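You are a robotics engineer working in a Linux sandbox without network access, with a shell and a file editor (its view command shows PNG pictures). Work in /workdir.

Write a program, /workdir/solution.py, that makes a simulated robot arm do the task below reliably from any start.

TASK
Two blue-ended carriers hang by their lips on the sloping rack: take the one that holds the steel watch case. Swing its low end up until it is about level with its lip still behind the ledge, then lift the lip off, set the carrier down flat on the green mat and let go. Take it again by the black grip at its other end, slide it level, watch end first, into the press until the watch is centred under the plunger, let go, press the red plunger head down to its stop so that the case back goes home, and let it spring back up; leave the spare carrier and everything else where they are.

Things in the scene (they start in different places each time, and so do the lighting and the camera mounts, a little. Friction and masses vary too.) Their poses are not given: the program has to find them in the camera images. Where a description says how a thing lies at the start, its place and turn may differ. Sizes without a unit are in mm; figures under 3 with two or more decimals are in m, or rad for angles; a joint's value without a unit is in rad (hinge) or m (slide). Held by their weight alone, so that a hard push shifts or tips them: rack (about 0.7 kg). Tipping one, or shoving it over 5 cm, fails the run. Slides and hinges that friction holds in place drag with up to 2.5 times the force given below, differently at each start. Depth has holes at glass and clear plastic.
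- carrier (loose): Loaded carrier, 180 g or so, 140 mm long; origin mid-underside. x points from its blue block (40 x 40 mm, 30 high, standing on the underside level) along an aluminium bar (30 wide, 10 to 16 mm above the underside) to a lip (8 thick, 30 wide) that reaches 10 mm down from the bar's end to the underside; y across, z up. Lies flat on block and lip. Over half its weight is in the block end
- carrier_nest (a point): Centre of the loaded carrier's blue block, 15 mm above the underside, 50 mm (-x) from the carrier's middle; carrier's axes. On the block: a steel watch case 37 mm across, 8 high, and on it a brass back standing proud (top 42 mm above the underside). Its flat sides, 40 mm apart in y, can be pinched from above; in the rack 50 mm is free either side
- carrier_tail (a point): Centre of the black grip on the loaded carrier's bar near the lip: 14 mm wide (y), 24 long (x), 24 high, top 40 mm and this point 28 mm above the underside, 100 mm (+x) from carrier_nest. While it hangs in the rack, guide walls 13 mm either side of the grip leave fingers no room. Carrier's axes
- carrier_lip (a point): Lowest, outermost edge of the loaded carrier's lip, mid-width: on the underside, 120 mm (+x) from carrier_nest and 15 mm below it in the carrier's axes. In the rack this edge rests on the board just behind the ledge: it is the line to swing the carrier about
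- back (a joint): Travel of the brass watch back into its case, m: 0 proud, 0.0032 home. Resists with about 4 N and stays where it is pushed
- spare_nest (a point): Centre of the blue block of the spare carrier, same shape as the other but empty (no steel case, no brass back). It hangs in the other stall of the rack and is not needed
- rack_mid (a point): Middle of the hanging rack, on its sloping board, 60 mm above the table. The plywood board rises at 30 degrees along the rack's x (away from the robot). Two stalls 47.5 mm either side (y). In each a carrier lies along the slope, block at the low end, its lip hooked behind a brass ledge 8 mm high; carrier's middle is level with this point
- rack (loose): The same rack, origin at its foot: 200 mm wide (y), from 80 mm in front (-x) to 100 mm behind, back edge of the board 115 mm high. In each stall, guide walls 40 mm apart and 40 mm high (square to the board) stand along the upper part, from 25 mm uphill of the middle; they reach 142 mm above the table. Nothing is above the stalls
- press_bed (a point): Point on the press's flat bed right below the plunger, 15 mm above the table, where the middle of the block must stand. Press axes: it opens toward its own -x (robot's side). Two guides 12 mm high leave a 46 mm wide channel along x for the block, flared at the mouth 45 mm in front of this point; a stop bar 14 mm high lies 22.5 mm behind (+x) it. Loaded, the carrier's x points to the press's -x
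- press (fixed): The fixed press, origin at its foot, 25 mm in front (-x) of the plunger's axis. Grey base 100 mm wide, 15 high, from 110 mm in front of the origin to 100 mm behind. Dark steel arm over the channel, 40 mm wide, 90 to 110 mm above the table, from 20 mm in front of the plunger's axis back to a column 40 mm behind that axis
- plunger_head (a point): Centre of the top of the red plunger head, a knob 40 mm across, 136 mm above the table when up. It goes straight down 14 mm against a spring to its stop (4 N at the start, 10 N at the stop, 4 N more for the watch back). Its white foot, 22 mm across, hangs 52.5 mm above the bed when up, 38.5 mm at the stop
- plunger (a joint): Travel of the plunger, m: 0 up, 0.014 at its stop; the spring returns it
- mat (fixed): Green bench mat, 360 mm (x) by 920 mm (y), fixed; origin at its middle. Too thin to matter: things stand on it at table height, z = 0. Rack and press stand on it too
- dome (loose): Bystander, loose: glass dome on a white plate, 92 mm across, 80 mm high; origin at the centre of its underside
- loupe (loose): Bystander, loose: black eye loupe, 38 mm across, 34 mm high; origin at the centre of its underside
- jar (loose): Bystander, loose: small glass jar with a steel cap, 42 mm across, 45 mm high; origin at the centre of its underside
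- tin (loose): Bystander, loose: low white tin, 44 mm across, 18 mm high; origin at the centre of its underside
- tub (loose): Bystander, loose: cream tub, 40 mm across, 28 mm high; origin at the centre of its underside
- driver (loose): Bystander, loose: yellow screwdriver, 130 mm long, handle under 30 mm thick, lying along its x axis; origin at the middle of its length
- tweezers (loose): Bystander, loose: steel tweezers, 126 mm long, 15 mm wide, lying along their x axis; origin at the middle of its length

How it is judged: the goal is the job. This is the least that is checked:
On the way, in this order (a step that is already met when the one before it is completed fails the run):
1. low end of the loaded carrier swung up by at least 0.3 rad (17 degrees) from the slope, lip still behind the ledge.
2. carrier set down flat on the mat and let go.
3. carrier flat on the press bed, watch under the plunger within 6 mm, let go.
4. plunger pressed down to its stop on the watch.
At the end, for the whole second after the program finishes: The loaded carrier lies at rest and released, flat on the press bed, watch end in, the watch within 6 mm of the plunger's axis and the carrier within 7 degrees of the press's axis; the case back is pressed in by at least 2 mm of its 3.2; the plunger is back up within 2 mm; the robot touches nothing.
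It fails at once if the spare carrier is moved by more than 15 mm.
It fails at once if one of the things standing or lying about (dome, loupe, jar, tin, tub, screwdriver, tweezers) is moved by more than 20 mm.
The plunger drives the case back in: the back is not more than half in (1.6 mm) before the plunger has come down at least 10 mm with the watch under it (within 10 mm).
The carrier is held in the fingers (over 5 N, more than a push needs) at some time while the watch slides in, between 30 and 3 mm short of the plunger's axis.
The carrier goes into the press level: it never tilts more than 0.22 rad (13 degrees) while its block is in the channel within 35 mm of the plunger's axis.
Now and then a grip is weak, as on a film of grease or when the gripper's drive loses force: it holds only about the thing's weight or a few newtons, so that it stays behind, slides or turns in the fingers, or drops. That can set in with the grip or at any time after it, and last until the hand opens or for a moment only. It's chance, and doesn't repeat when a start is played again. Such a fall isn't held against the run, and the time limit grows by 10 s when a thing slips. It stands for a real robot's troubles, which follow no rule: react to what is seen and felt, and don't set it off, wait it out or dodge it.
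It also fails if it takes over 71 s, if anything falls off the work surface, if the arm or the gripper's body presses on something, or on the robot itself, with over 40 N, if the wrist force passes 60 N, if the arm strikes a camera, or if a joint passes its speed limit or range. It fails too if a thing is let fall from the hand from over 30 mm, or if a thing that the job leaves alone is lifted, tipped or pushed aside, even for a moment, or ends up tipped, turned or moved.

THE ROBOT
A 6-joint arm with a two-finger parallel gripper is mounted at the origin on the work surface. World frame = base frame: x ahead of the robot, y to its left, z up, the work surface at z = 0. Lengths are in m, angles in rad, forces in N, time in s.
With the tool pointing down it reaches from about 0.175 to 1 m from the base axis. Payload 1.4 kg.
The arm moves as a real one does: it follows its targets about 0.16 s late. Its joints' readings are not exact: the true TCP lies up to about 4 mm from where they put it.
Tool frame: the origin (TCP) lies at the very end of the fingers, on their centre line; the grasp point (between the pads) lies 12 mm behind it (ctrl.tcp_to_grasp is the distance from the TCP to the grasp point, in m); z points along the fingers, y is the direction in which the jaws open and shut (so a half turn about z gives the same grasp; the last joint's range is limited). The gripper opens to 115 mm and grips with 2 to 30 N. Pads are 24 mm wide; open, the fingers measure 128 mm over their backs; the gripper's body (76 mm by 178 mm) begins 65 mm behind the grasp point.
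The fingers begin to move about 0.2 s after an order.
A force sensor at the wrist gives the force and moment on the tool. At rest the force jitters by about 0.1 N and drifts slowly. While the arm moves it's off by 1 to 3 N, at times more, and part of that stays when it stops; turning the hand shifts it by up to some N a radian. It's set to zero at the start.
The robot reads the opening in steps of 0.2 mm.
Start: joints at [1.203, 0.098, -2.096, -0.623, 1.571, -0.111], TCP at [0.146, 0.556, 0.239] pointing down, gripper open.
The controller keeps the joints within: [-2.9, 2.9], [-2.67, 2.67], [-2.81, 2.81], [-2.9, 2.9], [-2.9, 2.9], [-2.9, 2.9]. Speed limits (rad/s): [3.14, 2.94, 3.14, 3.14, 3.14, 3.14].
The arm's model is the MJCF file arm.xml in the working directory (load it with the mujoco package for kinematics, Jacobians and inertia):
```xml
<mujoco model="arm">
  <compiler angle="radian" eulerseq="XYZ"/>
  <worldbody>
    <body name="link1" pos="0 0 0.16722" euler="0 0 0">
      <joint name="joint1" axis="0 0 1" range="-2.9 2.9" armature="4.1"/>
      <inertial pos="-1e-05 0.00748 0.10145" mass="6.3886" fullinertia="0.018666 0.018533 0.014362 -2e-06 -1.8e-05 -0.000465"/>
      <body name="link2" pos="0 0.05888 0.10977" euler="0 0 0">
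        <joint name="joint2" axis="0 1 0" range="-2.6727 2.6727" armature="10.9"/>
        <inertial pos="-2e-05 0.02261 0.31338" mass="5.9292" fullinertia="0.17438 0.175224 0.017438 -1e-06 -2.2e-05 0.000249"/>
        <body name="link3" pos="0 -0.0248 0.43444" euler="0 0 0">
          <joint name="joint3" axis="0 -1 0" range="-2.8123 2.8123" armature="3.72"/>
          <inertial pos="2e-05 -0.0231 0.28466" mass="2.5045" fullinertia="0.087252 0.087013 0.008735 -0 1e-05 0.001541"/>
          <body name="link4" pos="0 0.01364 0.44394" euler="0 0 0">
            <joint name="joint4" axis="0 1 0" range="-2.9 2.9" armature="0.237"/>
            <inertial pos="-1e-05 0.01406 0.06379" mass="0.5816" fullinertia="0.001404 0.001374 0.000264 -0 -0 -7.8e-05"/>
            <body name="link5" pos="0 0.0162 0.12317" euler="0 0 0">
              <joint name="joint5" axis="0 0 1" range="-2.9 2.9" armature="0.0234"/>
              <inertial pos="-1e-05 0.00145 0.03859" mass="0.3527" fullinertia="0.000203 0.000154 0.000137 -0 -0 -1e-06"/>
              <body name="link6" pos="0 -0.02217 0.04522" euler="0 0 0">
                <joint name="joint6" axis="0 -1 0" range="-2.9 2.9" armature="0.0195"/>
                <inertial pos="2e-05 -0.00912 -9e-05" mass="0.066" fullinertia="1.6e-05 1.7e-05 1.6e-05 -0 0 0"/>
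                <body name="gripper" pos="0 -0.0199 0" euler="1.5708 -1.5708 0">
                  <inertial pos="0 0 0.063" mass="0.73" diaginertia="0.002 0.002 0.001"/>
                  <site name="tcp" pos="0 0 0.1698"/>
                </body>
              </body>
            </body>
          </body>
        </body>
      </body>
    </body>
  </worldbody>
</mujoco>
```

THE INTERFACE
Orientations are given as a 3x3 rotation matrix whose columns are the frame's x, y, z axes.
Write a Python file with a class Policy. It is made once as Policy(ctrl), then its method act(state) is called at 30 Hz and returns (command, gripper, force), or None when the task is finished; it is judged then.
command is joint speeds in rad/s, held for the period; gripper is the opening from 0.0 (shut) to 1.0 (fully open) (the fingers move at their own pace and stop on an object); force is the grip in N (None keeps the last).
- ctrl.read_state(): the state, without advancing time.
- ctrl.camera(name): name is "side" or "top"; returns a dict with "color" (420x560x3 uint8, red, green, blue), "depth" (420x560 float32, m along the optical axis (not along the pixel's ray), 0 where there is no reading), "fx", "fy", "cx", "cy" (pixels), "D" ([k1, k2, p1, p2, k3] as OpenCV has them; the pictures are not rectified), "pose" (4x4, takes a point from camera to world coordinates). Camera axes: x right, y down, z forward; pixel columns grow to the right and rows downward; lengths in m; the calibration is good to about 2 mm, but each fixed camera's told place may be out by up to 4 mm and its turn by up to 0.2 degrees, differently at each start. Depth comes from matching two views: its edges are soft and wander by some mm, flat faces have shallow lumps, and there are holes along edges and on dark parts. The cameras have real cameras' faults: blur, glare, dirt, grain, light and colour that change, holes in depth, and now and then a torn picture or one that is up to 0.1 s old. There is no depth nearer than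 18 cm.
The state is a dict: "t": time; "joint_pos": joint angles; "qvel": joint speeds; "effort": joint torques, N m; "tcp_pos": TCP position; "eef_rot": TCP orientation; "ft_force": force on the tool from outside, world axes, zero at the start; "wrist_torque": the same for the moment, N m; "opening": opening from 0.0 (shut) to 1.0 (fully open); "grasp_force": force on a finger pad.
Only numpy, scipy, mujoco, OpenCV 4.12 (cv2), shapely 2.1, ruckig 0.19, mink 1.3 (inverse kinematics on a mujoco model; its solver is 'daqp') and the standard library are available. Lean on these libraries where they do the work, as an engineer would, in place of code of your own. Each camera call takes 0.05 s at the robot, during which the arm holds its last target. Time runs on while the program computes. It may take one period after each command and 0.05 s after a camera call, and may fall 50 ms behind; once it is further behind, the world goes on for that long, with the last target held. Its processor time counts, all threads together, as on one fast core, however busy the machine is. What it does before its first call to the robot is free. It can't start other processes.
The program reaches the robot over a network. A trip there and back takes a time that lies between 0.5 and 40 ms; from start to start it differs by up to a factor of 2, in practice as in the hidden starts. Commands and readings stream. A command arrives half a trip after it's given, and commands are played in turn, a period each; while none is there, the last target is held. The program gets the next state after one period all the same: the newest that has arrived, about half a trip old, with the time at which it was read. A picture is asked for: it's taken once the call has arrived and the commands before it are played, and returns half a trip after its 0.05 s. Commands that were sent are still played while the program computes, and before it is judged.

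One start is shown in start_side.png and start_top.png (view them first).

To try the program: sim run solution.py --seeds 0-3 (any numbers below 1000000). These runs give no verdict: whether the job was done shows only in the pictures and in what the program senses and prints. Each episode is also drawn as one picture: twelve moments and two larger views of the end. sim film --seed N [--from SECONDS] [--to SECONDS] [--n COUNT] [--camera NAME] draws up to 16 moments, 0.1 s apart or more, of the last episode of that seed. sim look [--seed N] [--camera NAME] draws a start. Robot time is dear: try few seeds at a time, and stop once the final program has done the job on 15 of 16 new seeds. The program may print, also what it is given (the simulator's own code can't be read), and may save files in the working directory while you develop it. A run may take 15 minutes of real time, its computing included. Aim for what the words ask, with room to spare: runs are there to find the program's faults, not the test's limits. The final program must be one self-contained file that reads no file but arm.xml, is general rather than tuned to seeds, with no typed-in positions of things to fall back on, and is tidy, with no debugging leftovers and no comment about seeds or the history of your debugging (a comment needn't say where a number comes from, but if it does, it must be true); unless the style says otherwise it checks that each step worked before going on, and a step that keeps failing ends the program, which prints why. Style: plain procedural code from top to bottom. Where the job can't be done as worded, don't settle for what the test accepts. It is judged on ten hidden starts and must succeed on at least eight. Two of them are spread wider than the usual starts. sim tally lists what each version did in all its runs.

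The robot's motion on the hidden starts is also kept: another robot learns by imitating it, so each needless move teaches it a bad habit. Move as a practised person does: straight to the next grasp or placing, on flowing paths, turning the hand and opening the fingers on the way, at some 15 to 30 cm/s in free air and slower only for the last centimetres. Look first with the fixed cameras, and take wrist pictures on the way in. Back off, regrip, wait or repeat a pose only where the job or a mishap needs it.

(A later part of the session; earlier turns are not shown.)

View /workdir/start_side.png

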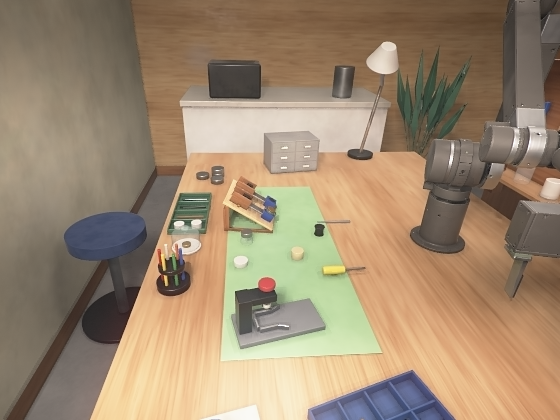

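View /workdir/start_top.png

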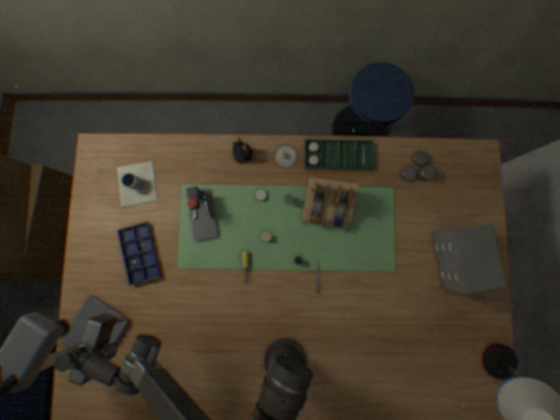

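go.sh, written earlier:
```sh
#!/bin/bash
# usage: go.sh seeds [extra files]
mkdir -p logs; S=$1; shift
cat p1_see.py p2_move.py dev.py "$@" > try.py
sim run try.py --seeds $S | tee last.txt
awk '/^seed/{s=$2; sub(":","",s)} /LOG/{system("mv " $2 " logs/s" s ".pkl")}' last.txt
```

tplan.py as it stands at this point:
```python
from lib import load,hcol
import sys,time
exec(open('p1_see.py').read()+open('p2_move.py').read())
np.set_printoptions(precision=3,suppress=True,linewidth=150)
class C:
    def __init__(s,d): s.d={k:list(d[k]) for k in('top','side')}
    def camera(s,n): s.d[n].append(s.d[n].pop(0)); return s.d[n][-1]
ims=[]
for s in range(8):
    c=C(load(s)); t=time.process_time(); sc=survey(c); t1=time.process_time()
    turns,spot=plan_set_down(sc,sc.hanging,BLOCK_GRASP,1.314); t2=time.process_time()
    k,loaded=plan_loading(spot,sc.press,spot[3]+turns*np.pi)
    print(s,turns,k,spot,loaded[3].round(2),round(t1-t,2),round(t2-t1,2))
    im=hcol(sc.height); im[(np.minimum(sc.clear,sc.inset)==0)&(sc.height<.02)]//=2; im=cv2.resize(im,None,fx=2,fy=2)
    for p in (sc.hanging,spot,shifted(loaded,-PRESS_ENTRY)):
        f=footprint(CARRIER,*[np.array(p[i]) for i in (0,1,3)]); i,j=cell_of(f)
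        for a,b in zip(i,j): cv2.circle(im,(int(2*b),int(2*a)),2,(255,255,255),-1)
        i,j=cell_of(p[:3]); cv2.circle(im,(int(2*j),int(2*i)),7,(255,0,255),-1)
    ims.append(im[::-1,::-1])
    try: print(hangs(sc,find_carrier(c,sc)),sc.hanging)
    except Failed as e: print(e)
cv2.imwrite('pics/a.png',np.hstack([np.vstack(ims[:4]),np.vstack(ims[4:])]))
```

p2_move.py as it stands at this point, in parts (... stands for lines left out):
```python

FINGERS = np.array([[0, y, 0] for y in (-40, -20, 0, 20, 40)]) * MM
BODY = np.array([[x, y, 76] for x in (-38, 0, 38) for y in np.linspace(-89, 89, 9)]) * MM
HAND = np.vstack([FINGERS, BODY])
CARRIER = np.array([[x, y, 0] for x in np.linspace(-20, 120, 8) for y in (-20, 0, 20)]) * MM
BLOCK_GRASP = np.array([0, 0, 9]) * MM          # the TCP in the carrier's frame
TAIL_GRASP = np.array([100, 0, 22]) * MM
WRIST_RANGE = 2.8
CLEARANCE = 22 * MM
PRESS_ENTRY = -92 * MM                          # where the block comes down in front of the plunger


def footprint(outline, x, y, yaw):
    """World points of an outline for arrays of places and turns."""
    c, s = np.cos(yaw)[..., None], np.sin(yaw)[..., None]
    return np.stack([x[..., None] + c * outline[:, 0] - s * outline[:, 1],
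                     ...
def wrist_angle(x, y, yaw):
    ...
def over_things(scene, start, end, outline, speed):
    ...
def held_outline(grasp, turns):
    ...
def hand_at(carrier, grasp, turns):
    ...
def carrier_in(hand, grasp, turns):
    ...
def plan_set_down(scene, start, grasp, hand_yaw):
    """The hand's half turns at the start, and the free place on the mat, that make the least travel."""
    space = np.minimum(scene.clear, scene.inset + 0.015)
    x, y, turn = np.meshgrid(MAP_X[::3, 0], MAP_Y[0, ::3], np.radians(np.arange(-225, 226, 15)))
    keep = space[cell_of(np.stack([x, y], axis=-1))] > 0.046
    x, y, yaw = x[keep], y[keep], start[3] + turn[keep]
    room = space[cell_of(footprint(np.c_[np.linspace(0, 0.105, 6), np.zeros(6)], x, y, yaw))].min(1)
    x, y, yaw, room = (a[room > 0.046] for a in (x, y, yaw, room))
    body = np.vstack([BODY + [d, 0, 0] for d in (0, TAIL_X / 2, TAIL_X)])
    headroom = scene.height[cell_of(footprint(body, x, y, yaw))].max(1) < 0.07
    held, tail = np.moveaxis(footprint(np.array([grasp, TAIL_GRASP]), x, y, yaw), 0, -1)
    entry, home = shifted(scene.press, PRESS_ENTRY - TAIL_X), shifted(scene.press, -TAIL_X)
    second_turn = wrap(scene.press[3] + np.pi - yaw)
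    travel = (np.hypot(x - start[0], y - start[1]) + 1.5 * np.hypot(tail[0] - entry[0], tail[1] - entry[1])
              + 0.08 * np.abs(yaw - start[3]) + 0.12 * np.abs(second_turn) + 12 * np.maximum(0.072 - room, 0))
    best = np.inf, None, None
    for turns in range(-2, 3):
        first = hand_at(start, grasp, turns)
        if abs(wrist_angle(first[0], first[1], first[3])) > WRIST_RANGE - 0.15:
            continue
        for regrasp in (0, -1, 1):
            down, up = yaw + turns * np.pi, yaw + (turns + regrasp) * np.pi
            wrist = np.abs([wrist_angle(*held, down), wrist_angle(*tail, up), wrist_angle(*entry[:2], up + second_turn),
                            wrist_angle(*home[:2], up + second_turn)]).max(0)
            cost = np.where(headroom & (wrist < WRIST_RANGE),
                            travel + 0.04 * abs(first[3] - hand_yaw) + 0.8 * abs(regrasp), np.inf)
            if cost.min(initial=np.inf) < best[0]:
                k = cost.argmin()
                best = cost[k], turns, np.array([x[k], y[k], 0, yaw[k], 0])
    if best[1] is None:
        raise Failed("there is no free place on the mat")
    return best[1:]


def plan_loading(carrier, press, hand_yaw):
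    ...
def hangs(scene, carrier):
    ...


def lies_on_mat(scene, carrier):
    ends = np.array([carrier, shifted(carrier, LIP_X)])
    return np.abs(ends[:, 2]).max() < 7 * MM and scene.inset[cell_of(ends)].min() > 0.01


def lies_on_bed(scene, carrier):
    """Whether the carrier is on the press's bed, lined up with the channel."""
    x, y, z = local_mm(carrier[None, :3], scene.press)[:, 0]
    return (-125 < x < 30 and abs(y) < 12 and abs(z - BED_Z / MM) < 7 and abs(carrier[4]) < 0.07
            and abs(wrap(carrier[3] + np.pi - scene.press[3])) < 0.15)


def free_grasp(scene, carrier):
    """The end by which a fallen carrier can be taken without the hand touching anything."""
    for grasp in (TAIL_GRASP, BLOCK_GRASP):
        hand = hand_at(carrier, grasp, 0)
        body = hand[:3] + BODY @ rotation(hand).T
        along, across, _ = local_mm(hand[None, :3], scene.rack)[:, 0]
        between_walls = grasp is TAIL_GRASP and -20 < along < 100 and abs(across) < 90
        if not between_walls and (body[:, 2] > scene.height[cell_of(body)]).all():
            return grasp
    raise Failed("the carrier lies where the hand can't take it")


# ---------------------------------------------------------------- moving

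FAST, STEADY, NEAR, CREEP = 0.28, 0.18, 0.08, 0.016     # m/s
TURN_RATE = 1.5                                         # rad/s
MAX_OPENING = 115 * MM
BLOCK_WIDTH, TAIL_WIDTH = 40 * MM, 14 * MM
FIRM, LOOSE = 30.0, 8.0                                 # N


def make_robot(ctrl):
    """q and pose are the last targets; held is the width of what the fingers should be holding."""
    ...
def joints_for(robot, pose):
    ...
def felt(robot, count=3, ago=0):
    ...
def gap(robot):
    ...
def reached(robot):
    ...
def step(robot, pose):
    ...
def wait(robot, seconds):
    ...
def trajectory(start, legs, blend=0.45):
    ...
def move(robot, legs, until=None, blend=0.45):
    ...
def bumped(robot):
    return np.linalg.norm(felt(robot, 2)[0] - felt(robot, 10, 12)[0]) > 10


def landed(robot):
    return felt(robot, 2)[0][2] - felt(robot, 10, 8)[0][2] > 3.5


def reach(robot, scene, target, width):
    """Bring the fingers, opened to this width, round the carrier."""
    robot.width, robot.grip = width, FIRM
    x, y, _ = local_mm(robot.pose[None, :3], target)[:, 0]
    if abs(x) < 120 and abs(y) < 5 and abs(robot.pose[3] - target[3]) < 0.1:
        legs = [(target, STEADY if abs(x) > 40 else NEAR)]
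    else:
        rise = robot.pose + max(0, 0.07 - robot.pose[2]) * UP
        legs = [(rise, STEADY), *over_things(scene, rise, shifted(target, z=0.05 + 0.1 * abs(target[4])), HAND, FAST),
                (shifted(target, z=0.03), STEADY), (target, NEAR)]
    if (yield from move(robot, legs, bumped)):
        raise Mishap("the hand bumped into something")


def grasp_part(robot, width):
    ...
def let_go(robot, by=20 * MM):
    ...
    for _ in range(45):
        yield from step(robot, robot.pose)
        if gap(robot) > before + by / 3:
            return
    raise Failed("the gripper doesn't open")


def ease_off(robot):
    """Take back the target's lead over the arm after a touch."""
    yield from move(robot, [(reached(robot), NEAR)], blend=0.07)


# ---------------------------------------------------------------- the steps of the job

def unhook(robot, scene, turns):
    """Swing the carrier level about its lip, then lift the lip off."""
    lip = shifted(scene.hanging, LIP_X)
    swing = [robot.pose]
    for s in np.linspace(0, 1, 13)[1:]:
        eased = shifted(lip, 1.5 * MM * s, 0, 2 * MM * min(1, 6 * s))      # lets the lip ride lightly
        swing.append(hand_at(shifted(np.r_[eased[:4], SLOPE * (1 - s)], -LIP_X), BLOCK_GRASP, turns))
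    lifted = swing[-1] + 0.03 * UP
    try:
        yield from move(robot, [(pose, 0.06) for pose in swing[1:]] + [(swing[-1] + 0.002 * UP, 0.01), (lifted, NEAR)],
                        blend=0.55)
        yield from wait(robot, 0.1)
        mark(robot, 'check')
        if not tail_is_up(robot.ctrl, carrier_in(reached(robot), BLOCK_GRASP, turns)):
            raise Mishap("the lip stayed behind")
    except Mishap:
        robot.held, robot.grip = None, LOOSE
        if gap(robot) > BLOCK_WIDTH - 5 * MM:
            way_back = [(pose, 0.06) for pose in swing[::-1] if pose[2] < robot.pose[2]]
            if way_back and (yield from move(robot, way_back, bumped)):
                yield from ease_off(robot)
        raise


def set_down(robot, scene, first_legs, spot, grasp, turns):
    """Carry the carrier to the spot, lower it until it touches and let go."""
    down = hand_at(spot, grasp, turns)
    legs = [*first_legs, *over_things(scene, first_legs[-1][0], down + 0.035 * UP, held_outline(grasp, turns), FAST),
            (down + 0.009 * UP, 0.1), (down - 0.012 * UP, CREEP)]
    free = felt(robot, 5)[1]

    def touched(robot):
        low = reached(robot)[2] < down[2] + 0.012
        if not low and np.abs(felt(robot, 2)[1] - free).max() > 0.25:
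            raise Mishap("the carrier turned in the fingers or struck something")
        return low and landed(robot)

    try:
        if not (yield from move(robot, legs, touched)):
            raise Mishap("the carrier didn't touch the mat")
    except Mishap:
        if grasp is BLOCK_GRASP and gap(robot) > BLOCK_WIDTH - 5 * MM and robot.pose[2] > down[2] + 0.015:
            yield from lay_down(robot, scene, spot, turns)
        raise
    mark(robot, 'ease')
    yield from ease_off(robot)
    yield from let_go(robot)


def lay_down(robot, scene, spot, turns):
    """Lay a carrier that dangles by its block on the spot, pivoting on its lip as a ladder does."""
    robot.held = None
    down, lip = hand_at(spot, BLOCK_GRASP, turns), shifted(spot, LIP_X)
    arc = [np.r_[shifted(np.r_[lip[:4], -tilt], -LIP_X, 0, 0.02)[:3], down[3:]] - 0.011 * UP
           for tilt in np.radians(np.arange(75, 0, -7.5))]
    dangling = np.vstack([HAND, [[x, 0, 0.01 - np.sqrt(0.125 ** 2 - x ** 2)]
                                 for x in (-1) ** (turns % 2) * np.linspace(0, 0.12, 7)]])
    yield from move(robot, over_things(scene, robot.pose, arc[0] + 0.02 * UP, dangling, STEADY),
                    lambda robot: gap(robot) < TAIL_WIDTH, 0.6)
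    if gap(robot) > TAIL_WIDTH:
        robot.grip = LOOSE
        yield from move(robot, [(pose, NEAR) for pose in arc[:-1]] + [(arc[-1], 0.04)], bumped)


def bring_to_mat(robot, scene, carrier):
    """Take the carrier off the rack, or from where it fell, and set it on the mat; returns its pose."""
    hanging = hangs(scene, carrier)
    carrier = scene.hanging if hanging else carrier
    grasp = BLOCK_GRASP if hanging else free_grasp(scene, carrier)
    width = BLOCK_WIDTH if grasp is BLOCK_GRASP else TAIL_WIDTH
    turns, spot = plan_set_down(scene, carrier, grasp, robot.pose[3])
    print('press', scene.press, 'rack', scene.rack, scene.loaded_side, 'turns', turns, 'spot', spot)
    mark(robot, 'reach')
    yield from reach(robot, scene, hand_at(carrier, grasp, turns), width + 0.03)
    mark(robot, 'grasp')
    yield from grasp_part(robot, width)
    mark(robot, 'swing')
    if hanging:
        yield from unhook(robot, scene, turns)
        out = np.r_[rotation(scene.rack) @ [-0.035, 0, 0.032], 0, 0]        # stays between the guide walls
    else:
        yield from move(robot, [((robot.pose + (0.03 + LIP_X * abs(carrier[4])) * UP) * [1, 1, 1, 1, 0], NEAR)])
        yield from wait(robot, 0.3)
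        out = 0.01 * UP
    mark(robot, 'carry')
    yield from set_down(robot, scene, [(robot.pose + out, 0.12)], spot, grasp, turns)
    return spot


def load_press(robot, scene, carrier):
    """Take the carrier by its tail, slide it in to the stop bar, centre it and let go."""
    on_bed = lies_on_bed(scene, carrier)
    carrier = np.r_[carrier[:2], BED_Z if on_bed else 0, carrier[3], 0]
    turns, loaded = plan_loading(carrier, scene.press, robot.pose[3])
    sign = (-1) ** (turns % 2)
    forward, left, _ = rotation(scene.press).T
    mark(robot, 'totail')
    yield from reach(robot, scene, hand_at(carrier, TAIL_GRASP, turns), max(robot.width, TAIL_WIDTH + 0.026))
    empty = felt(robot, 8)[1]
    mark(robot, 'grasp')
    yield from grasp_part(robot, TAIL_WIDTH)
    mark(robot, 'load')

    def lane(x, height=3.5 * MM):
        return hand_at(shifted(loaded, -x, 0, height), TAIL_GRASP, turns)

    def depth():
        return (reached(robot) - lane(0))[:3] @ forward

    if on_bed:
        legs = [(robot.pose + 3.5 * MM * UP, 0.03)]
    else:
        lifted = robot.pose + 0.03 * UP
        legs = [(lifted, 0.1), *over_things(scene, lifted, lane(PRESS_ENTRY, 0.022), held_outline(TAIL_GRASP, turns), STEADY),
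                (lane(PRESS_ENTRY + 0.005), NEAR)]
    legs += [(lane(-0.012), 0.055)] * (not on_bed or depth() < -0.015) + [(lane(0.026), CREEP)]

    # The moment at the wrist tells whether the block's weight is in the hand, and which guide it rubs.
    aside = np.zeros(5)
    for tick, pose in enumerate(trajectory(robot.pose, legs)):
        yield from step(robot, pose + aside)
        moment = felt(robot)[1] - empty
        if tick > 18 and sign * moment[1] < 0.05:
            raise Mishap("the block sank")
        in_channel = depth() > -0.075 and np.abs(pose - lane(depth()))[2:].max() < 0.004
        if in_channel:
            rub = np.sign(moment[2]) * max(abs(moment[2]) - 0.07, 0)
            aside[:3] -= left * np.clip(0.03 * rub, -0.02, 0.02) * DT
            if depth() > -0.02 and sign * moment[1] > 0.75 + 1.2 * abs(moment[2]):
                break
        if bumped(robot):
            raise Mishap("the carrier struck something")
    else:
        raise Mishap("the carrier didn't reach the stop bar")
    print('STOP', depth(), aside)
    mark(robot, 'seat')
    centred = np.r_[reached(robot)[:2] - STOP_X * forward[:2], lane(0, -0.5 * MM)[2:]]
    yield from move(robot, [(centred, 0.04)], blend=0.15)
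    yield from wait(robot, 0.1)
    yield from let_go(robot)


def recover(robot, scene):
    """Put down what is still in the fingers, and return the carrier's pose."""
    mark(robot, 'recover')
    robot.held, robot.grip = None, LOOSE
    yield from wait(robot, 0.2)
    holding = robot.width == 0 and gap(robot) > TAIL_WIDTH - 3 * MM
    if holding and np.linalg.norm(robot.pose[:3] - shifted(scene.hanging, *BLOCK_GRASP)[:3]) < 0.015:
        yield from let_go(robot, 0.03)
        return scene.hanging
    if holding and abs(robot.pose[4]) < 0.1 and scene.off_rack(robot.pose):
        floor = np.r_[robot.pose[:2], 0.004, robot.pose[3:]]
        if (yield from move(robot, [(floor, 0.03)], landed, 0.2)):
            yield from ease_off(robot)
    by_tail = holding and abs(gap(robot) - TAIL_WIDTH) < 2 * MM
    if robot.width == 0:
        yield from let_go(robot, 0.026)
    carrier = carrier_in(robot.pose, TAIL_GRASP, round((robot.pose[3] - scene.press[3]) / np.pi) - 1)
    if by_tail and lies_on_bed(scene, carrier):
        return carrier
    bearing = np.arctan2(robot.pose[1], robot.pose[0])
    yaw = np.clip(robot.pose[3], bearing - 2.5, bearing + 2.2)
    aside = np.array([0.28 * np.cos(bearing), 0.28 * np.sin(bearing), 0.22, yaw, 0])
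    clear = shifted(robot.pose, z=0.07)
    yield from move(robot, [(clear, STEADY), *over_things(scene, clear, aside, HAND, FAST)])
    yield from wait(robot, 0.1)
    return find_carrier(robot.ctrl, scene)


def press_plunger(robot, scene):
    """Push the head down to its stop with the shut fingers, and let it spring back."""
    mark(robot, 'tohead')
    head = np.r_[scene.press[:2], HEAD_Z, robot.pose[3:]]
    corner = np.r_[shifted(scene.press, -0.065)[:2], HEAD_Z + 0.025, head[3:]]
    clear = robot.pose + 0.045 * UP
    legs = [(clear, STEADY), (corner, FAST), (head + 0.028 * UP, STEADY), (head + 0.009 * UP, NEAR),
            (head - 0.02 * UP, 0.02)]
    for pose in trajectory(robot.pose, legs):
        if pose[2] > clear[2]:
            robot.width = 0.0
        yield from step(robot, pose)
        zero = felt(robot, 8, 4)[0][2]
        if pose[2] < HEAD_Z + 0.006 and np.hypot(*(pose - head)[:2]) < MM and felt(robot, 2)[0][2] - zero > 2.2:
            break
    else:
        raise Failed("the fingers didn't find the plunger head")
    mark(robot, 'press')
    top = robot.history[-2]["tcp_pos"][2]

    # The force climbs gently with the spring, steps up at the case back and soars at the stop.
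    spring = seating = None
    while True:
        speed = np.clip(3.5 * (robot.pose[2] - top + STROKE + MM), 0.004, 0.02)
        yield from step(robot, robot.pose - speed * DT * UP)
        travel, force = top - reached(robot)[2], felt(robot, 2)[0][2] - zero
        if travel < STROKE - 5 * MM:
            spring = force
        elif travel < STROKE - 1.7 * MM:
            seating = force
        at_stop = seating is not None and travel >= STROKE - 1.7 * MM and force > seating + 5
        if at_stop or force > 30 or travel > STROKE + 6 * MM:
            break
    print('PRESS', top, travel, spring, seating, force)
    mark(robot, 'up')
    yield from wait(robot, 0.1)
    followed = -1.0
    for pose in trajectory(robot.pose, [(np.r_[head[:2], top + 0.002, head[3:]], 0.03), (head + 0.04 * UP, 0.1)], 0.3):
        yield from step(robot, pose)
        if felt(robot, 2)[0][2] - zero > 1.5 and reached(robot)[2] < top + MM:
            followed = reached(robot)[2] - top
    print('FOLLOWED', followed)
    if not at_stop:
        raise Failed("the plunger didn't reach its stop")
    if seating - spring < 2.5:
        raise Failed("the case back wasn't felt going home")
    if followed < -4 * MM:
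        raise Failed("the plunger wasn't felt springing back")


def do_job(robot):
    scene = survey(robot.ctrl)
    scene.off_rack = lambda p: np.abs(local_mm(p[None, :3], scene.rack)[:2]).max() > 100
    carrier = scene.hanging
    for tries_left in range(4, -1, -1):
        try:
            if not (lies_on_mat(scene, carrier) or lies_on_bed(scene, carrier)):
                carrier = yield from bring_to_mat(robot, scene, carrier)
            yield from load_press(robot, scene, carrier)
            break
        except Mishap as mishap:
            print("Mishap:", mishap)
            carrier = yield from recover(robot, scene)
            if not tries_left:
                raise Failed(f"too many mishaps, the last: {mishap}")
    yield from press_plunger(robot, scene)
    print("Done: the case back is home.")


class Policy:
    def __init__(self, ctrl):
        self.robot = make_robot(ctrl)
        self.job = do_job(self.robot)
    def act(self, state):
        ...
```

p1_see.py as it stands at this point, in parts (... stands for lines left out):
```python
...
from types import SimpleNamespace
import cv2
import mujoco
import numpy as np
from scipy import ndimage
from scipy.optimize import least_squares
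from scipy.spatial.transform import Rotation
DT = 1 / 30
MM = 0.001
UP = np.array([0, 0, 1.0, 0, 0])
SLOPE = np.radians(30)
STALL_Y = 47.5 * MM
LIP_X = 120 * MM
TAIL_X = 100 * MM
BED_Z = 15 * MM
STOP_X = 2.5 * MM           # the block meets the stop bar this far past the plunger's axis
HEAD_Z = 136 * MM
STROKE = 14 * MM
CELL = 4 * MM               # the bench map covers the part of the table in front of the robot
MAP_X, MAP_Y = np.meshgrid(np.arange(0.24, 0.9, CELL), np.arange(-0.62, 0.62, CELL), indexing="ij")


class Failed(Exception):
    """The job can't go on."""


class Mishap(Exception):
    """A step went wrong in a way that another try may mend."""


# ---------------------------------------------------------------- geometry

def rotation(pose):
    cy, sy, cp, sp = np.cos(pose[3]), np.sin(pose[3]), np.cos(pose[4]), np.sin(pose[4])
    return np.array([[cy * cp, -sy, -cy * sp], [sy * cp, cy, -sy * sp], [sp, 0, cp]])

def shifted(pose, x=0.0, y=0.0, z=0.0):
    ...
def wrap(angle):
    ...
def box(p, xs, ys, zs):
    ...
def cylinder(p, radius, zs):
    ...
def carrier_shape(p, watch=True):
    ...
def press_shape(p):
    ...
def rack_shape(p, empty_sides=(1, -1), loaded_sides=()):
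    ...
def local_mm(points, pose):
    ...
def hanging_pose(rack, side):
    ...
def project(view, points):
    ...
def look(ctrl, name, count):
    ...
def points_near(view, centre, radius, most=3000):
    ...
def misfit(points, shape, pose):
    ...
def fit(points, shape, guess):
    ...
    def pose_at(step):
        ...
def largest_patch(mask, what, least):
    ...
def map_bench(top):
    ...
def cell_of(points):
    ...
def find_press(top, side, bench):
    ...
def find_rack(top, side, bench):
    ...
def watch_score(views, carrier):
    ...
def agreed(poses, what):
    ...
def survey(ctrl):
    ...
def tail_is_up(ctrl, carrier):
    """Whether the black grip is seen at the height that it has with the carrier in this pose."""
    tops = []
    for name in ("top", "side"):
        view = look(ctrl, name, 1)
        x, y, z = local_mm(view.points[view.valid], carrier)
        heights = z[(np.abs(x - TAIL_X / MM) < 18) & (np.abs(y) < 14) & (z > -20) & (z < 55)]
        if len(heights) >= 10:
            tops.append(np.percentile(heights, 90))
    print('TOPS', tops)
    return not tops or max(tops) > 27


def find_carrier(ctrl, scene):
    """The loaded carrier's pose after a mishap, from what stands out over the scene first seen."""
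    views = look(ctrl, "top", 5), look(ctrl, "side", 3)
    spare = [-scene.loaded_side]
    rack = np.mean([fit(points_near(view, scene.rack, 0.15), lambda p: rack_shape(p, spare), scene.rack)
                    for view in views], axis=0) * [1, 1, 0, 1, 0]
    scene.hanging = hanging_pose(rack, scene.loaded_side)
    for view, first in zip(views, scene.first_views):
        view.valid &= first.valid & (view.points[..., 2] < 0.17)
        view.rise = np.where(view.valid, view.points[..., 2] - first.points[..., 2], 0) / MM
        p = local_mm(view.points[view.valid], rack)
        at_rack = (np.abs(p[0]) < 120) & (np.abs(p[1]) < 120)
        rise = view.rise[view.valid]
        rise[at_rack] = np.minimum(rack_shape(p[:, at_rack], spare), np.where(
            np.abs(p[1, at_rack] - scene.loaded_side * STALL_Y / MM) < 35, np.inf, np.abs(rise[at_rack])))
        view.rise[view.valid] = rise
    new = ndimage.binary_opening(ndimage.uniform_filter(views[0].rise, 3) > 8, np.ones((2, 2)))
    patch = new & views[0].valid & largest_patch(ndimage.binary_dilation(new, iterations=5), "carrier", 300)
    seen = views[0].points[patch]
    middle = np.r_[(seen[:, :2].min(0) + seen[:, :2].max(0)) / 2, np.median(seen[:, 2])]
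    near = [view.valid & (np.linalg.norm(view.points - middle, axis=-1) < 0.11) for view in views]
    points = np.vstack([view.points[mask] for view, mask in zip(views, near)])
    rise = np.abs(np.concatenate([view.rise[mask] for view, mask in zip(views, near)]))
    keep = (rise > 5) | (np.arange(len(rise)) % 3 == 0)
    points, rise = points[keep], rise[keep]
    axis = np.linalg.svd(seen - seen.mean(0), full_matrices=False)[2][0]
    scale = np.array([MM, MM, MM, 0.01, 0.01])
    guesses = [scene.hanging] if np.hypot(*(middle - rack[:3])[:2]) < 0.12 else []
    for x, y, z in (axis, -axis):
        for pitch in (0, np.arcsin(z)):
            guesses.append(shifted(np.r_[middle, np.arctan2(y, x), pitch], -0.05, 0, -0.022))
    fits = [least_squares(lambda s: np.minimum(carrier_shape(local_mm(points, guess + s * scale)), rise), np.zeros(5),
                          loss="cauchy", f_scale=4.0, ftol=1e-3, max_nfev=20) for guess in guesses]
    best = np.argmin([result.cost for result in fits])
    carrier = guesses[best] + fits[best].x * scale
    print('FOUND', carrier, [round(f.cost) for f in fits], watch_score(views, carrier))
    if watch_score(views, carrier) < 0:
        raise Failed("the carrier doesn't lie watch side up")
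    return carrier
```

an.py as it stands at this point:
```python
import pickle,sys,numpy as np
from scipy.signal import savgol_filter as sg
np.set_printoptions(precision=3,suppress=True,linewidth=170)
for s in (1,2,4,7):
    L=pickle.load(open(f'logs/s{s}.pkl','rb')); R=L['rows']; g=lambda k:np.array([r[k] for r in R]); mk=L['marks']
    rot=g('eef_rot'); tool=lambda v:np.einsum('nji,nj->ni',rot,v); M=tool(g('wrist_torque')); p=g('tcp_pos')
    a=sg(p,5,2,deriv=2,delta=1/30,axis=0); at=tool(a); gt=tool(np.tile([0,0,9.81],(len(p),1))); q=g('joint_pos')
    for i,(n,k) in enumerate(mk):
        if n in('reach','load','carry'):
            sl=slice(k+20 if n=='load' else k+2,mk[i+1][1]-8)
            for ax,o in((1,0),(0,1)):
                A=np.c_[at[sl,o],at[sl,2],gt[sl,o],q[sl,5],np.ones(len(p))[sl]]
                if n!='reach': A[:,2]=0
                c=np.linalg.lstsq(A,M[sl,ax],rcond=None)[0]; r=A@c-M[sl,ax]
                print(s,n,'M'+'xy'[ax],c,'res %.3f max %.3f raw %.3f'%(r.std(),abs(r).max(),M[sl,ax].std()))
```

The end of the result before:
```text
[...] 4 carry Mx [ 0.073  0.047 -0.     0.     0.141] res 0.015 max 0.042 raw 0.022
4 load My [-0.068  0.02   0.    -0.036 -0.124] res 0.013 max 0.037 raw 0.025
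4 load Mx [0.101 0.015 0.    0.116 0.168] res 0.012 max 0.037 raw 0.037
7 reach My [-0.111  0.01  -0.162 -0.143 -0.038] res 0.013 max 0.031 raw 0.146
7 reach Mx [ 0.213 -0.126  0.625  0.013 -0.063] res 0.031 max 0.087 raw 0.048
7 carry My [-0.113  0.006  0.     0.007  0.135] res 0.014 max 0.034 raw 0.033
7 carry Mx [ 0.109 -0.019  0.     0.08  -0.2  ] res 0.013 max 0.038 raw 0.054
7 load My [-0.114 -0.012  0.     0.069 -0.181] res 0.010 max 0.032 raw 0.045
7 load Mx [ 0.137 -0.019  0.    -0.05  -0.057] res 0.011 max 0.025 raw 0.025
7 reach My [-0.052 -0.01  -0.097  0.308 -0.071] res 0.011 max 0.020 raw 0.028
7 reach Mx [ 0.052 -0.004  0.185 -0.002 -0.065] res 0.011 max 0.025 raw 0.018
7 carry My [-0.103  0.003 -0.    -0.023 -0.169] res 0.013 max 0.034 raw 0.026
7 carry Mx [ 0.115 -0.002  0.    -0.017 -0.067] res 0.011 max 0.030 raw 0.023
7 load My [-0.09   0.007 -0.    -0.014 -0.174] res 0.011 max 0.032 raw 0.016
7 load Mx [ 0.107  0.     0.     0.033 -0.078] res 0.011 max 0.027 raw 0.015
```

```bash
cd /workdir; python - <<'E'
s=open('p2_move.py').read()
def sub(a,b):
    global s
    assert s.count(a)==1,(a,s.count(a)); s=s.replace(a,b)
def between(a,b,new):
    global s
    i=s.index(a); j=s.index(b,i); s=s[:i]+new+s[j:]
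sub('''+ 0.12 * np.abs(second_turn) + 12 * np.maximum(0.072 - room, 0))''','''+ 0.12 * np.abs(second_turn) + 12 * np.maximum(0.072 - room, 0)
              + 4 * np.maximum(hurdle - 0.03, 0))''')
sub('''    travel = (np.hypot''','''    s = np.linspace(0, 1, 6)[:, None]
    way = footprint(CARRIER[::3] - TAIL_GRASP, *(tail[:, None] + s * (entry[:2, None] - tail)[:, None]), yaw + s * second_turn)
    hurdle = scene.height[cell_of(way)].max(axis=(0, 2))
    travel = (np.hypot''')
between('def lies_on_bed','def free_grasp','''def lies_on_bed(scene, carrier):
    """Whether the block is on the press's bed, in line with the channel; the lip may be on the table."""
    x, y, z = local_mm(carrier[None, :3], scene.press)[:, 0]
    return (-125 < x < 30 and abs(y) < 12 and abs(z - BED_Z / MM) < 8 and -0.22 < carrier[4] < 0.07
            and abs(wrap(carrier[3] + np.pi - scene.press[3])) < 0.15)


def settled(scene, carrier):
    """A pose on the mat or the bed, corrected to how the carrier must lie there."""
    if not lies_on_bed(scene, carrier):
        return carrier * [1, 1, 0, 1, 0]
    x = local_mm(carrier[None, :3], scene.press)[0, 0] * MM
    pitch = -BED_TILT if x < -0.055 else max(carrier[4], -BED_TILT) * (carrier[4] < -0.04)
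    place = carrier[:2] - max(0, x - STOP_X) * rotation(scene.press)[:2, 0]
    return np.r_[place, BED_Z - 0.02 * pitch, carrier[3], pitch]


''')
sub("WRIST_RANGE = 2.8\n","WRIST_RANGE = 2.8\nBED_TILT = 0.15                                 # of a carrier with its block on the bed and its lip on the table\n")
between('def felt(','def gap(','''def force(robot, count=2, ago=0):
    """The mean force on the hand over some periods, in world axes."""
    return np.mean([s["ft_force"] for s in robot.history[-count - ago:][:count]], axis=0)


def moment(robot, count=3):
    """The mean moment on the hand in its own axes, less that of its weight and inertia."""
    states = list({s["t"]: s for s in robot.history[-count - 2:]}.values())
    times, places = (np.array([s[key] for s in states]) for key in ("t", "tcp_pos"))
    speeds = np.diff(places, axis=0) / np.diff(times)[:, None]
    acceleration = (speeds[-1] - speeds[0]) / max(times[-2:].mean() - times[:2].mean(), DT)
    axes = states[-2]["eef_rot"]
    own = np.cross([0, 0, -1], axes.T @ (0.1 * acceleration + [0, 0, 0.54]))
    return np.mean([s["eef_rot"].T @ s["wrist_torque"] for s in states[1:-1] or states], axis=0) - own


''')
sub("np.linalg.norm(felt(robot, 2)[0] - felt(robot, 10, 12)[0]) > 10","np.linalg.norm(force(robot) - force(robot, 10, 12)) > 11")
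sub("felt(robot, 2)[0][2] - felt(robot, 10, 8)[0][2] > 3.5","force(robot)[2] - force(robot, 10, 8)[2] > 3.5")
sub("abs(x) < 120 and abs(y) < 5 and","abs(x) < 120 and abs(y) < 5 and abs(z) < 25 and")
sub("    x, y, _ = local_mm(robot.pose[None, :3], target)[:, 0]","    x, y, z = local_mm(robot.pose[None, :3], target)[:, 0]")
between('def ease_off','def press_plunger','''def ease_off(robot):
    """Take back the target's lead over the arm after a touch."""
    yield from move(robot, [(reached(robot), NEAR)], blend=0.07)


# ---------------------------------------------------------------- after a slip

def still_holding(robot, width):
    """Stop, slacken the grip so that the carrier can settle, and tell whether it's in the fingers."""
    robot.held, robot.grip = None, LOOSE
    yield from wait(robot, 0.2)
    return abs(gap(robot) - width) < 4 * MM


def lower(robot):
    """Go straight down until what is in the fingers rests on something."""
    slow_from, floor = (np.r_[robot.pose[:2], min(z, robot.pose[2]), robot.pose[3:]] for z in (0.045, 0.004))
    if (yield from move(robot, [(slow_from, 0.05), (floor, CREEP)], landed, 0.3)):
        yield from ease_off(robot)


def lay_down(robot, scene, spot, turns):
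    """Lay a carrier that dangles by its block on the spot, pivoting on its lip as a ladder does."""
    down, lip = hand_at(spot, BLOCK_GRASP, turns), shifted(spot, LIP_X)
    arc = [np.r_[shifted(np.r_[lip[:4], -tilt], -LIP_X, 0, 0.02)[:3], down[3:]] - 0.011 * UP
           for tilt in np.radians(np.arange(75, 0, -7.5))]
    dangling = np.vstack([HAND, [[x, 0, 0.01 - np.sqrt(0.125 ** 2 - x ** 2)]
                                 for x in (-1) ** (turns % 2) * np.linspace(0, 0.12, 7)]])
    robot.grip = FIRM
    if (yield from move(robot, over_things(scene, robot.pose, arc[0] + 0.02 * UP, dangling, STEADY),
                        lambda robot: gap(robot) < TAIL_WIDTH, 0.6)):
        return
    robot.grip = LOOSE
    yield from move(robot, [(pose, NEAR) for pose in arc[:-1]] + [(arc[-1], 0.04)], bumped)


def look_again(robot, scene):
    """Let go, draw the hand out of the cameras' way and find the carrier."""
    mark(robot, 'look')
    if robot.width == 0:
        yield from let_go(robot)
    bearing = np.arctan2(robot.pose[1], robot.pose[0])
    aside = np.array([0.28 * np.cos(bearing), 0.28 * np.sin(bearing), 0.22,
                      np.clip(robot.pose[3], bearing - 2.5, bearing + 2.2), 0])
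    clear = shifted(robot.pose, z=0.07)
    yield from move(robot, [(clear, STEADY), *over_things(scene, clear, aside, HAND, FAST)])
    yield from wait(robot, 0.1)
    return find_carrier(robot.ctrl, scene)


# ---------------------------------------------------------------- the steps of the job

def unhook(robot, scene, turns):
    """Swing the carrier level about its lip, then lift the lip off."""
    lip = shifted(scene.hanging, LIP_X)
    swing = [robot.pose]
    for s in np.linspace(0, 1, 13)[1:]:
        eased = shifted(lip, 1.5 * MM * s, 0, 2 * MM * min(1, 6 * s))      # lets the lip ride lightly
        swing.append(hand_at(shifted(np.r_[eased[:4], SLOPE * (1 - s)], -LIP_X), BLOCK_GRASP, turns))
    legs = [(pose, 0.06) for pose in swing[1:]] + [(swing[-1] + 0.002 * UP, 0.01), (swing[-1] + 0.03 * UP, NEAR)]
    try:
        yield from move(robot, legs, blend=0.55)
        yield from wait(robot, 0.1)
        mark(robot, 'check')
        if not tail_is_up(robot.ctrl, carrier_in(reached(robot), BLOCK_GRASP, turns)):
            raise Mishap("the lip stayed behind")
    except Mishap as mishap:
        mark(robot, 'mishap')
        if (yield from still_holding(robot, BLOCK_WIDTH)):
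            way_back = [(pose, 0.06) for pose in swing[:0:-1] if pose[2] < robot.pose[2]] + [(swing[0], 0.03)]
            if (yield from move(robot, way_back, bumped)):
                yield from ease_off(robot)
            yield from let_go(robot, 0.03)
            mishap.carrier = scene.hanging
        raise


def set_down(robot, scene, first_leg, spot, grasp, turns):
    """Carry the carrier to the spot, lower it until it touches and let go."""
    down, width = hand_at(spot, grasp, turns), robot.held
    legs = [first_leg, *over_things(scene, first_leg[0], down + 0.035 * UP, held_outline(grasp, turns), FAST),
            (down + 0.009 * UP, 0.1), (down - 0.012 * UP, CREEP)]
    usual = moment(robot)
    try:
        for pose in trajectory(robot.pose, legs):
            yield from step(robot, pose)
            change = moment(robot) - usual
            usual += 0.1 * change
            note('carry', change)
            if reached(robot)[2] < down[2] + 0.012:
                if landed(robot):
                    break
            elif np.abs(change).max() > 0.1:
                raise Mishap("the carrier turned in the fingers or struck something")
        else:
            raise Mishap("the carrier didn't touch the mat")
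    except Mishap:
        mark(robot, 'mishap')
        if (yield from still_holding(robot, width)):
            if grasp is BLOCK_GRASP and np.linalg.norm((robot.pose - down)[:3]) > 0.03:
                yield from lay_down(robot, scene, spot, turns)
            else:
                yield from lower(robot)
        raise
    mark(robot, 'ease')
    yield from ease_off(robot)
    yield from let_go(robot)


def bring_to_mat(robot, scene, carrier):
    """Take the carrier off the rack, or from where it fell, and set it on the mat; returns its pose."""
    hanging = hangs(scene, carrier)
    carrier = scene.hanging if hanging else carrier
    grasp = BLOCK_GRASP if hanging else free_grasp(scene, carrier)
    width = BLOCK_WIDTH if grasp is BLOCK_GRASP else TAIL_WIDTH
    turns, spot = plan_set_down(scene, carrier, grasp, robot.pose[3])
    print('press', scene.press, 'rack', scene.rack, scene.loaded_side, 'turns', turns, 'spot', spot)
    mark(robot, 'reach')
    yield from reach(robot, scene, hand_at(carrier, grasp, turns), width + 0.03)
    mark(robot, 'grasp')
    yield from grasp_part(robot, width)
    mark(robot, 'swing')
    if hanging:
        yield from unhook(robot, scene, turns)
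        out = np.r_[rotation(scene.rack) @ [-0.035, 0, 0.032], 0, 0]        # stays between the guide walls
    else:
        yield from move(robot, [((robot.pose + (0.02 + LIP_X * abs(carrier[4])) * UP) * [1, 1, 1, 1, 0], NEAR)])
        yield from wait(robot, 0.3)
        out = 0.01 * UP
    mark(robot, 'carry')
    yield from set_down(robot, scene, (robot.pose + out, 0.12), spot, grasp, turns)
    return spot


def slide_in(robot, scene, carrier, loaded, turns, empty):
    """Bring the carrier, held by its tail, in line with the channel and slide it up to the stop bar.

    The moment at the wrist, against that of the empty hand, tells whether the block's weight is
    in the hand, which guide the block rubs, and when it meets the bar.
    """
    sign = (-1) ** (turns % 2)
    forward, left, _ = rotation(scene.press).T

    def lane(x, height=3.5 * MM):
        return hand_at(shifted(loaded, -x, 0, height), TAIL_GRASP, turns)

    start, aside = robot.pose, np.zeros(5)
    if lies_on_bed(scene, carrier):
        x, y = local_mm(carrier[None, :3], scene.press)[:2, 0] * MM
        aside[:3] = y * left
        legs = [(lane(x), 0.04)] + [(lane(-0.016), 0.055)] * bool(x < -0.016)
    else:
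        lifted = start + 0.03 * UP
        arch = over_things(scene, lifted, lane(PRESS_ENTRY, 0.022), held_outline(TAIL_GRASP, turns), STEADY)
        legs = [(lifted, 0.1), *arch, (lane(PRESS_ENTRY + 0.005), NEAR), (lane(-0.016), 0.055)]
    usual = empty + [0, sign * 0.14, 0]
    airborne = 0
    for pose in trajectory(start - aside, legs + [(lane(0.026), CREEP)]):
        yield from step(robot, pose + aside)
        offset = (reached(robot) - lane(0))[:3]
        in_channel = offset @ forward > -0.078 and abs(offset @ left) < 0.02 and offset[2] < 0.003
        change = moment(robot) - usual
        airborne += airborne > 0 or reached(robot)[2] > start[2] + 2.5 * MM - TAIL_X * carrier[4]
        if bumped(robot):
            raise Mishap("the carrier struck something")
        if airborne < 6:
            continue
        note('chan' if in_channel else 'load', change * [1, sign, 1])
        if sign * change[1] < -0.085:
            raise Mishap("the block sank")
        if in_channel:
            rub = np.sign(change[2]) * max(abs(change[2]) - 0.05, 0)
            aside[:3] += left * np.clip(0.04 * rub, -0.02, 0.02) * DT
            if offset @ forward > -0.02 and sign * change[1] > 0.6 + 1.2 * abs(change[2]):
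                print('STOP', offset @ forward, aside[:3] @ left)
                return
        elif np.abs(change).max() > 0.25:
            raise Mishap("the carrier struck something")
        else:
            usual += 0.1 * change
    raise Mishap("the carrier didn't reach the stop bar")


def load_press(robot, scene, carrier):
    """Take the carrier by its tail, slide it into the press, centre it and let go."""
    carrier = settled(scene, carrier)
    turns, loaded = plan_loading(carrier, scene.press, robot.pose[3])
    mark(robot, 'totail')
    yield from reach(robot, scene, hand_at(carrier, TAIL_GRASP, turns), max(robot.width, TAIL_WIDTH + 0.026))
    empty = moment(robot, 6)
    mark(robot, 'grasp')
    yield from grasp_part(robot, TAIL_WIDTH)
    mark(robot, 'load')
    try:
        yield from slide_in(robot, scene, carrier, loaded, turns, empty)
    except Mishap as mishap:
        mark(robot, 'mishap')
        if (yield from still_holding(robot, TAIL_WIDTH)):
            yield from lower(robot)
            yield from let_go(robot, 0.026)
            flat = carrier_in(robot.pose * [1, 1, 1, 1, 0], TAIL_GRASP, turns)
            on_bed = np.r_[flat[:2], BED_Z, flat[3], (flat[2] - BED_Z) / TAIL_X]
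            spine = np.array([shifted(flat, x) for x in np.linspace(0, TAIL_X, 5)])
            if lies_on_bed(scene, on_bed):
                mishap.carrier = on_bed
            elif lies_on_mat(scene, flat) and scene.clear[cell_of(spine)].min() > 0.035:
                mishap.carrier = flat
        raise
    mark(robot, 'seat')
    centred = hand_at(loaded, TAIL_GRASP, turns) - 0.5 * MM * UP
    centred[:2] = reached(robot)[:2] - STOP_X * rotation(scene.press)[:2, 0]
    robot.held = None
    yield from move(robot, [(centred, 0.04)], blend=0.15)
    yield from wait(robot, 0.1)
    yield from let_go(robot)


''')
s=s.replace("felt(robot, 8, 4)[0][2]","force(robot, 8, 4)[2]").replace("felt(robot, 2)[0][2]","force(robot)[2]")
sub("travel, force = ","travel, push = "); sub("spring = force\n","spring = push\n"); sub("seating = force\n","seating = push\n"); sub("and force > seating","and push > seating"); sub("or force > 30","or push > 30"); sub("seating, force)","seating, push)")
between('def do_job','    yield from press_plunger','''def do_job(robot):
    scene = survey(robot.ctrl)
    carrier = scene.hanging
    for attempt in range(1, ATTEMPTS + 1):
        try:
            if not (lies_on_mat(scene, carrier) or lies_on_bed(scene, carrier)):
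                carrier = yield from bring_to_mat(robot, scene, carrier)
            yield from load_press(robot, scene, carrier)
            break
        except Mishap as mishap:
            print(f"Mishap: {mishap}")
            if attempt == ATTEMPTS:
                raise Failed(f"{ATTEMPTS} tries went wrong") from mishap
            # Where the hand put the carrier down is trusted at first; later the cameras settle it.
            carrier = mishap.carrier if attempt <= 2 else None
        if carrier is None:
            carrier = yield from look_again(robot, scene)
''')
sub("MAX_OPENING = 115","ATTEMPTS = 5\nMAX_OPENING = 115")
open('p2_move.py','w').write(s)

s=open('p1_see.py').read()
sub('''another try may mend."""
''','''another try may mend."""
    carrier = None          # the carrier's pose afterwards, if that is known without looking
''')
sub("max(tops) > 27","max(tops) > 21")
sub("    scene.hanging = hanging_pose(rack, scene.loaded_side)\n    for view, first","    for view, first")
sub('''    return carrier
''','''    if hangs(scene, carrier):
        scene.rack, _ = find_rack(*views, scene)
        scene.hanging = hanging_pose(scene.rack, scene.loaded_side)
    return carrier
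''')
open('p1_see.py','w').write(s)
E
cat >> dev.py <<'E'
_N={}
def note(k,v):
    lo,hi=_N.get(k,(v,v)); _N[k]=np.minimum(lo,v),np.maximum(hi,v); _L.setdefault('notes',[]).append((len(_L['rows']),k,v))
E
cat > inj.py <<'E'

# ---- dev fault injection, keyed by the press's y
_sv=survey; _S={}
def survey(c):
    sc=_sv(c); k=min(FAULTS,key=lambda y:abs(y-sc.press[1])); _S.update(FAULTS[k]); print('FAULT',_S)
    if 'dy' in _S: sc.press=shifted(sc.press,0,_S['dy']*MM)
    if 'rack' in _S: sc.hanging=sc.hanging+np.r_[rotation(sc.rack)@(np.array(_S['rack'])*MM),0,0]
    return sc
_P2=Policy
class Policy(_P2):
    on=False; done=False
    def act(s,st):
        if s.on and st['grasp_force']>.5 and not _S.get('drive'): st=dict(st,grasp_force=30.)
        r=super().act(st)
        if r is None or 'at' not in _S: return r
        ks=[k for n,k in _L['marks'] if n==_S['at']]
        if ks and not s.done:
            dt=(len(_L['rows'])-ks[0])/30-_S['after']
            s.on=dt>=0
            if s.on and (r[1]>0 or dt>_S.get('dur',99)): s.on=False; s.done=True
            if s.on: r=(r[0],(st['opening']+.05 if _S.get('drop') else 0.),2.)
        return r
E
cat > notes.py <<'E'
import pickle,sys,numpy as np
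np.set_printoptions(precision=3,suppress=True)
for s in sys.argv[1:]:
    L=pickle.load(open(f'logs/s{s}.pkl','rb')); N=L['notes']; R=L['rows']; o=[]
    for k in('carry','load','chan'):
        v=np.array([n[2] for n in N if n[1]==k and (k!='carry' or R[n[0]-1]['tcp_pos'][2]>.024)])
        if len(v): o.append(f"{k} {v.min(0)} {v[:-4].max(0) if k=='chan' else v.max(0)}")
    g=[r['grasp_force'] for r in R if r['width']==0 and r['opening']>.1 and r['grasp_force']>0]
    print(s,' | '.join(o),'q6 %.2f'%max(abs(r['joint_pos'][5]) for r in R),'ming %.0f'%np.percentile(g,2))
E
cat > f1.py <<'E'
FAULTS={.404:dict(dy=9,rack=(5,4,0)), -.254:dict(dy=-9,rack=(-5,-4,0)), -.222:dict(at='swing',after=0), .304:dict(at='load',after=0)}
E
./go.sh 1,2,4,7 f1.py inj.py; python notes.py 1 2 4 7
```

```text
seed 1: ran (38.18 s, 0.6 s of it while the program computed)
  peaks (forces smoothed over 0.04 s; joint_speed as a share of its limit): {'wrist_N': 16.82, 'joint_speed': 0.48}
  printed:
    LOG logs/1799215898789320214.pkl
    FAULT {'dy': 9, 'rack': (5, 4, 0)}
    press [ 0.4961  0.4133  0.     -0.0326  0.    ] rack [ 0.4923 -0.2142  0.      0.2228  0.    ] -1.0 turns 0 spot [0.492  0.208  0.     2.3172 0.    ]
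    TOPS [np.float64(35.78136712208486), np.float64(34.23494890428836)]
    Mishap: the carrier struck something
    Mishap: the carrier struck something
    Mishap: the hand bumped into something
    FOUND [ 0.4754  0.407   0.016   3.0213 -0.1369] [9605, 9595, 12896, 12903] 3.9503074070115862
    Mishap: the carrier struck something
    FOUND [ 0.5024  0.4042  0.0149  3.0782 -0.0412] [9968, 9968, 12084, 12065] 2.5102727278873465
    Mishap: the carrier struck something
    Stopped: 5 tries went wrong
seed 2: ran (38.98 s, 0.29 s of it while the program computed)
  peaks (forces smoothed over 0.04 s; joint_speed as a share of its limit): {'wrist_N': 30.73, 'joint_speed': 0.51}
  printed:
    LOG logs/1799215898776238090.pkl
    FAULT {'dy': -9, 'rack': (-5, -4, 0)}
    press [ 0.5287 -0.2625  0.     -0.2502  0.    ] rack [ 0.5463  0.2057  0.     -0.2076  0.    ] -1.0 turns 0 spot [ 0.516  -0.008   0.     -2.8256  0.    ]
    TOPS [np.float64(32.56708734942498), np.float64(25.644618252863253)]
    Mishap: the carrier struck something
    Mishap: the carrier struck something
    Mishap: the hand bumped into something
    FOUND [ 0.504  -0.2485  0.0159  3.0066 -0.1322] [7635, 7552, 9206, 8955] 3.3464501434419844
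    Mishap: the carrier struck something
    FOUND [ 0.5324 -0.2548  0.0131  2.9427 -0.002 ] [7589, 7597, 8189, 8176] 0.9913960112159075
    STOP 0.0032806054399440124 0.008393527014934139
    PRESS 0.13807481981512015 0.014143828481526038 7.244769032530447 14.028198155285526 20.2133045268147
    FOLLOWED -0.0003425358987094729
    Done: the case back is home.
seed 4: ran (31.62 s, 0.19 s of it while the program computed)
  peaks (forces smoothed over 0.04 s; joint_speed as a share of its limit): {'wrist_N': 29.92, 'joint_speed': 0.5}
  printed:
    LOG logs/1799215898841692245.pkl
    FAULT {'at': 'swing', 'after': 0}
    press [ 0.6151 -0.2222 -0.     -0.1933  0.    ] rack [ 0.655   0.1816  0.     -0.2146  0.    ] -1.0 turns 0 spot [ 0.576   0.016   0.     -2.0472  0.    ]
    TOPS [np.float64(8.484422979858676), np.float64(5.528791565825148)]
    Mishap: the lip stayed behind
    press [ 0.6151 -0.2222 -0.     -0.1933  0.    ] rack [ 0.655   0.1816  0.     -0.2146  0.    ] -1.0 turns 0 spot [ 0.576   0.016   0.     -2.0472  0.    ]
    TOPS [np.float64(32.23587642244754), np.float64(30.638119905597264)]
    STOP 0.004006744261990426 0.0
    PRESS 0.138234410517138 0.014155383327812465 7.315387985480667 13.220498112454036 19.744634832739493
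    FOLLOWED 0.00019220601552177863
    Done: the case back is home.
seed 7: ran (28.65 s, 0.18 s of it while the program computed)
  peaks (forces smoothed over 0.04 s; joint_speed as a share of its limit): {'wrist_N': 30.98, 'joint_speed': 0.42}
  printed:
    LOG logs/1799215898755560205.pkl
    FAULT {'at': 'load', 'after': 0}
    press [0.5227 0.3037 0.     0.2028 0.    ] rack [ 0.5243 -0.3435  0.     -0.1385  0.    ] 1.0 turns -1 spot [0.54   0.028  0.     1.9559 0.    ]
    TOPS [np.float64(33.815522409497085), np.float64(26.06898985176048)]
    Mishap: the block sank
    STOP 0.004298289675846668 0.0
    PRESS 0.13759527393401394 0.013616269249381446 7.337898808790582 14.008372859465306 20.294630055950005
    FOLLOWED -6.836399158055562e-05
    Done: the case back is home.
seed 1 drawn, picture: /workdir/pics/film_18_1.png
seed 2 drawn, picture: /workdir/pics/film_18_2.png
seed 4 drawn, picture: /workdir/pics/film_18_4.png
seed 7 drawn, picture: /workdir/pics/film_18_7.png
4 run
1 carry [-0.016 -0.015 -0.016] [0.014 0.014 0.026] | load [-0.014 -0.01  -0.011] [0.017 0.038 0.029] | chan [ 0.    -0.011 -0.004] [0.72  0.486 0.394] q6 2.43 ming 8
2 carry [-0.022 -0.015 -0.018] [0.021 0.013 0.011] | load [-0.009 -0.013 -0.012] [0.012 0.017 0.013] | chan [-1.465 -0.007 -0.789] [ 0.015  0.685 -0.004] q6 2.82 ming 8
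4 carry [-0.022 -0.059 -0.016] [0.019 0.016 0.019] | load [ 0.003 -0.029 -0.01 ] [0.051 0.017 0.027] | chan [-0.004  0.001 -0.006] [0.024 0.034 0.016] q6 1.96 ming 30
7 carry [-0.042 -0.028 -0.016] [0.016 0.022 0.014] | load [-0.014 -0.109 -0.025] [0.024 0.03  0.024] | chan [-0.01  -0.007 -0.012] [0.019 0.019 0.014] q6 2.62 ming 30
```

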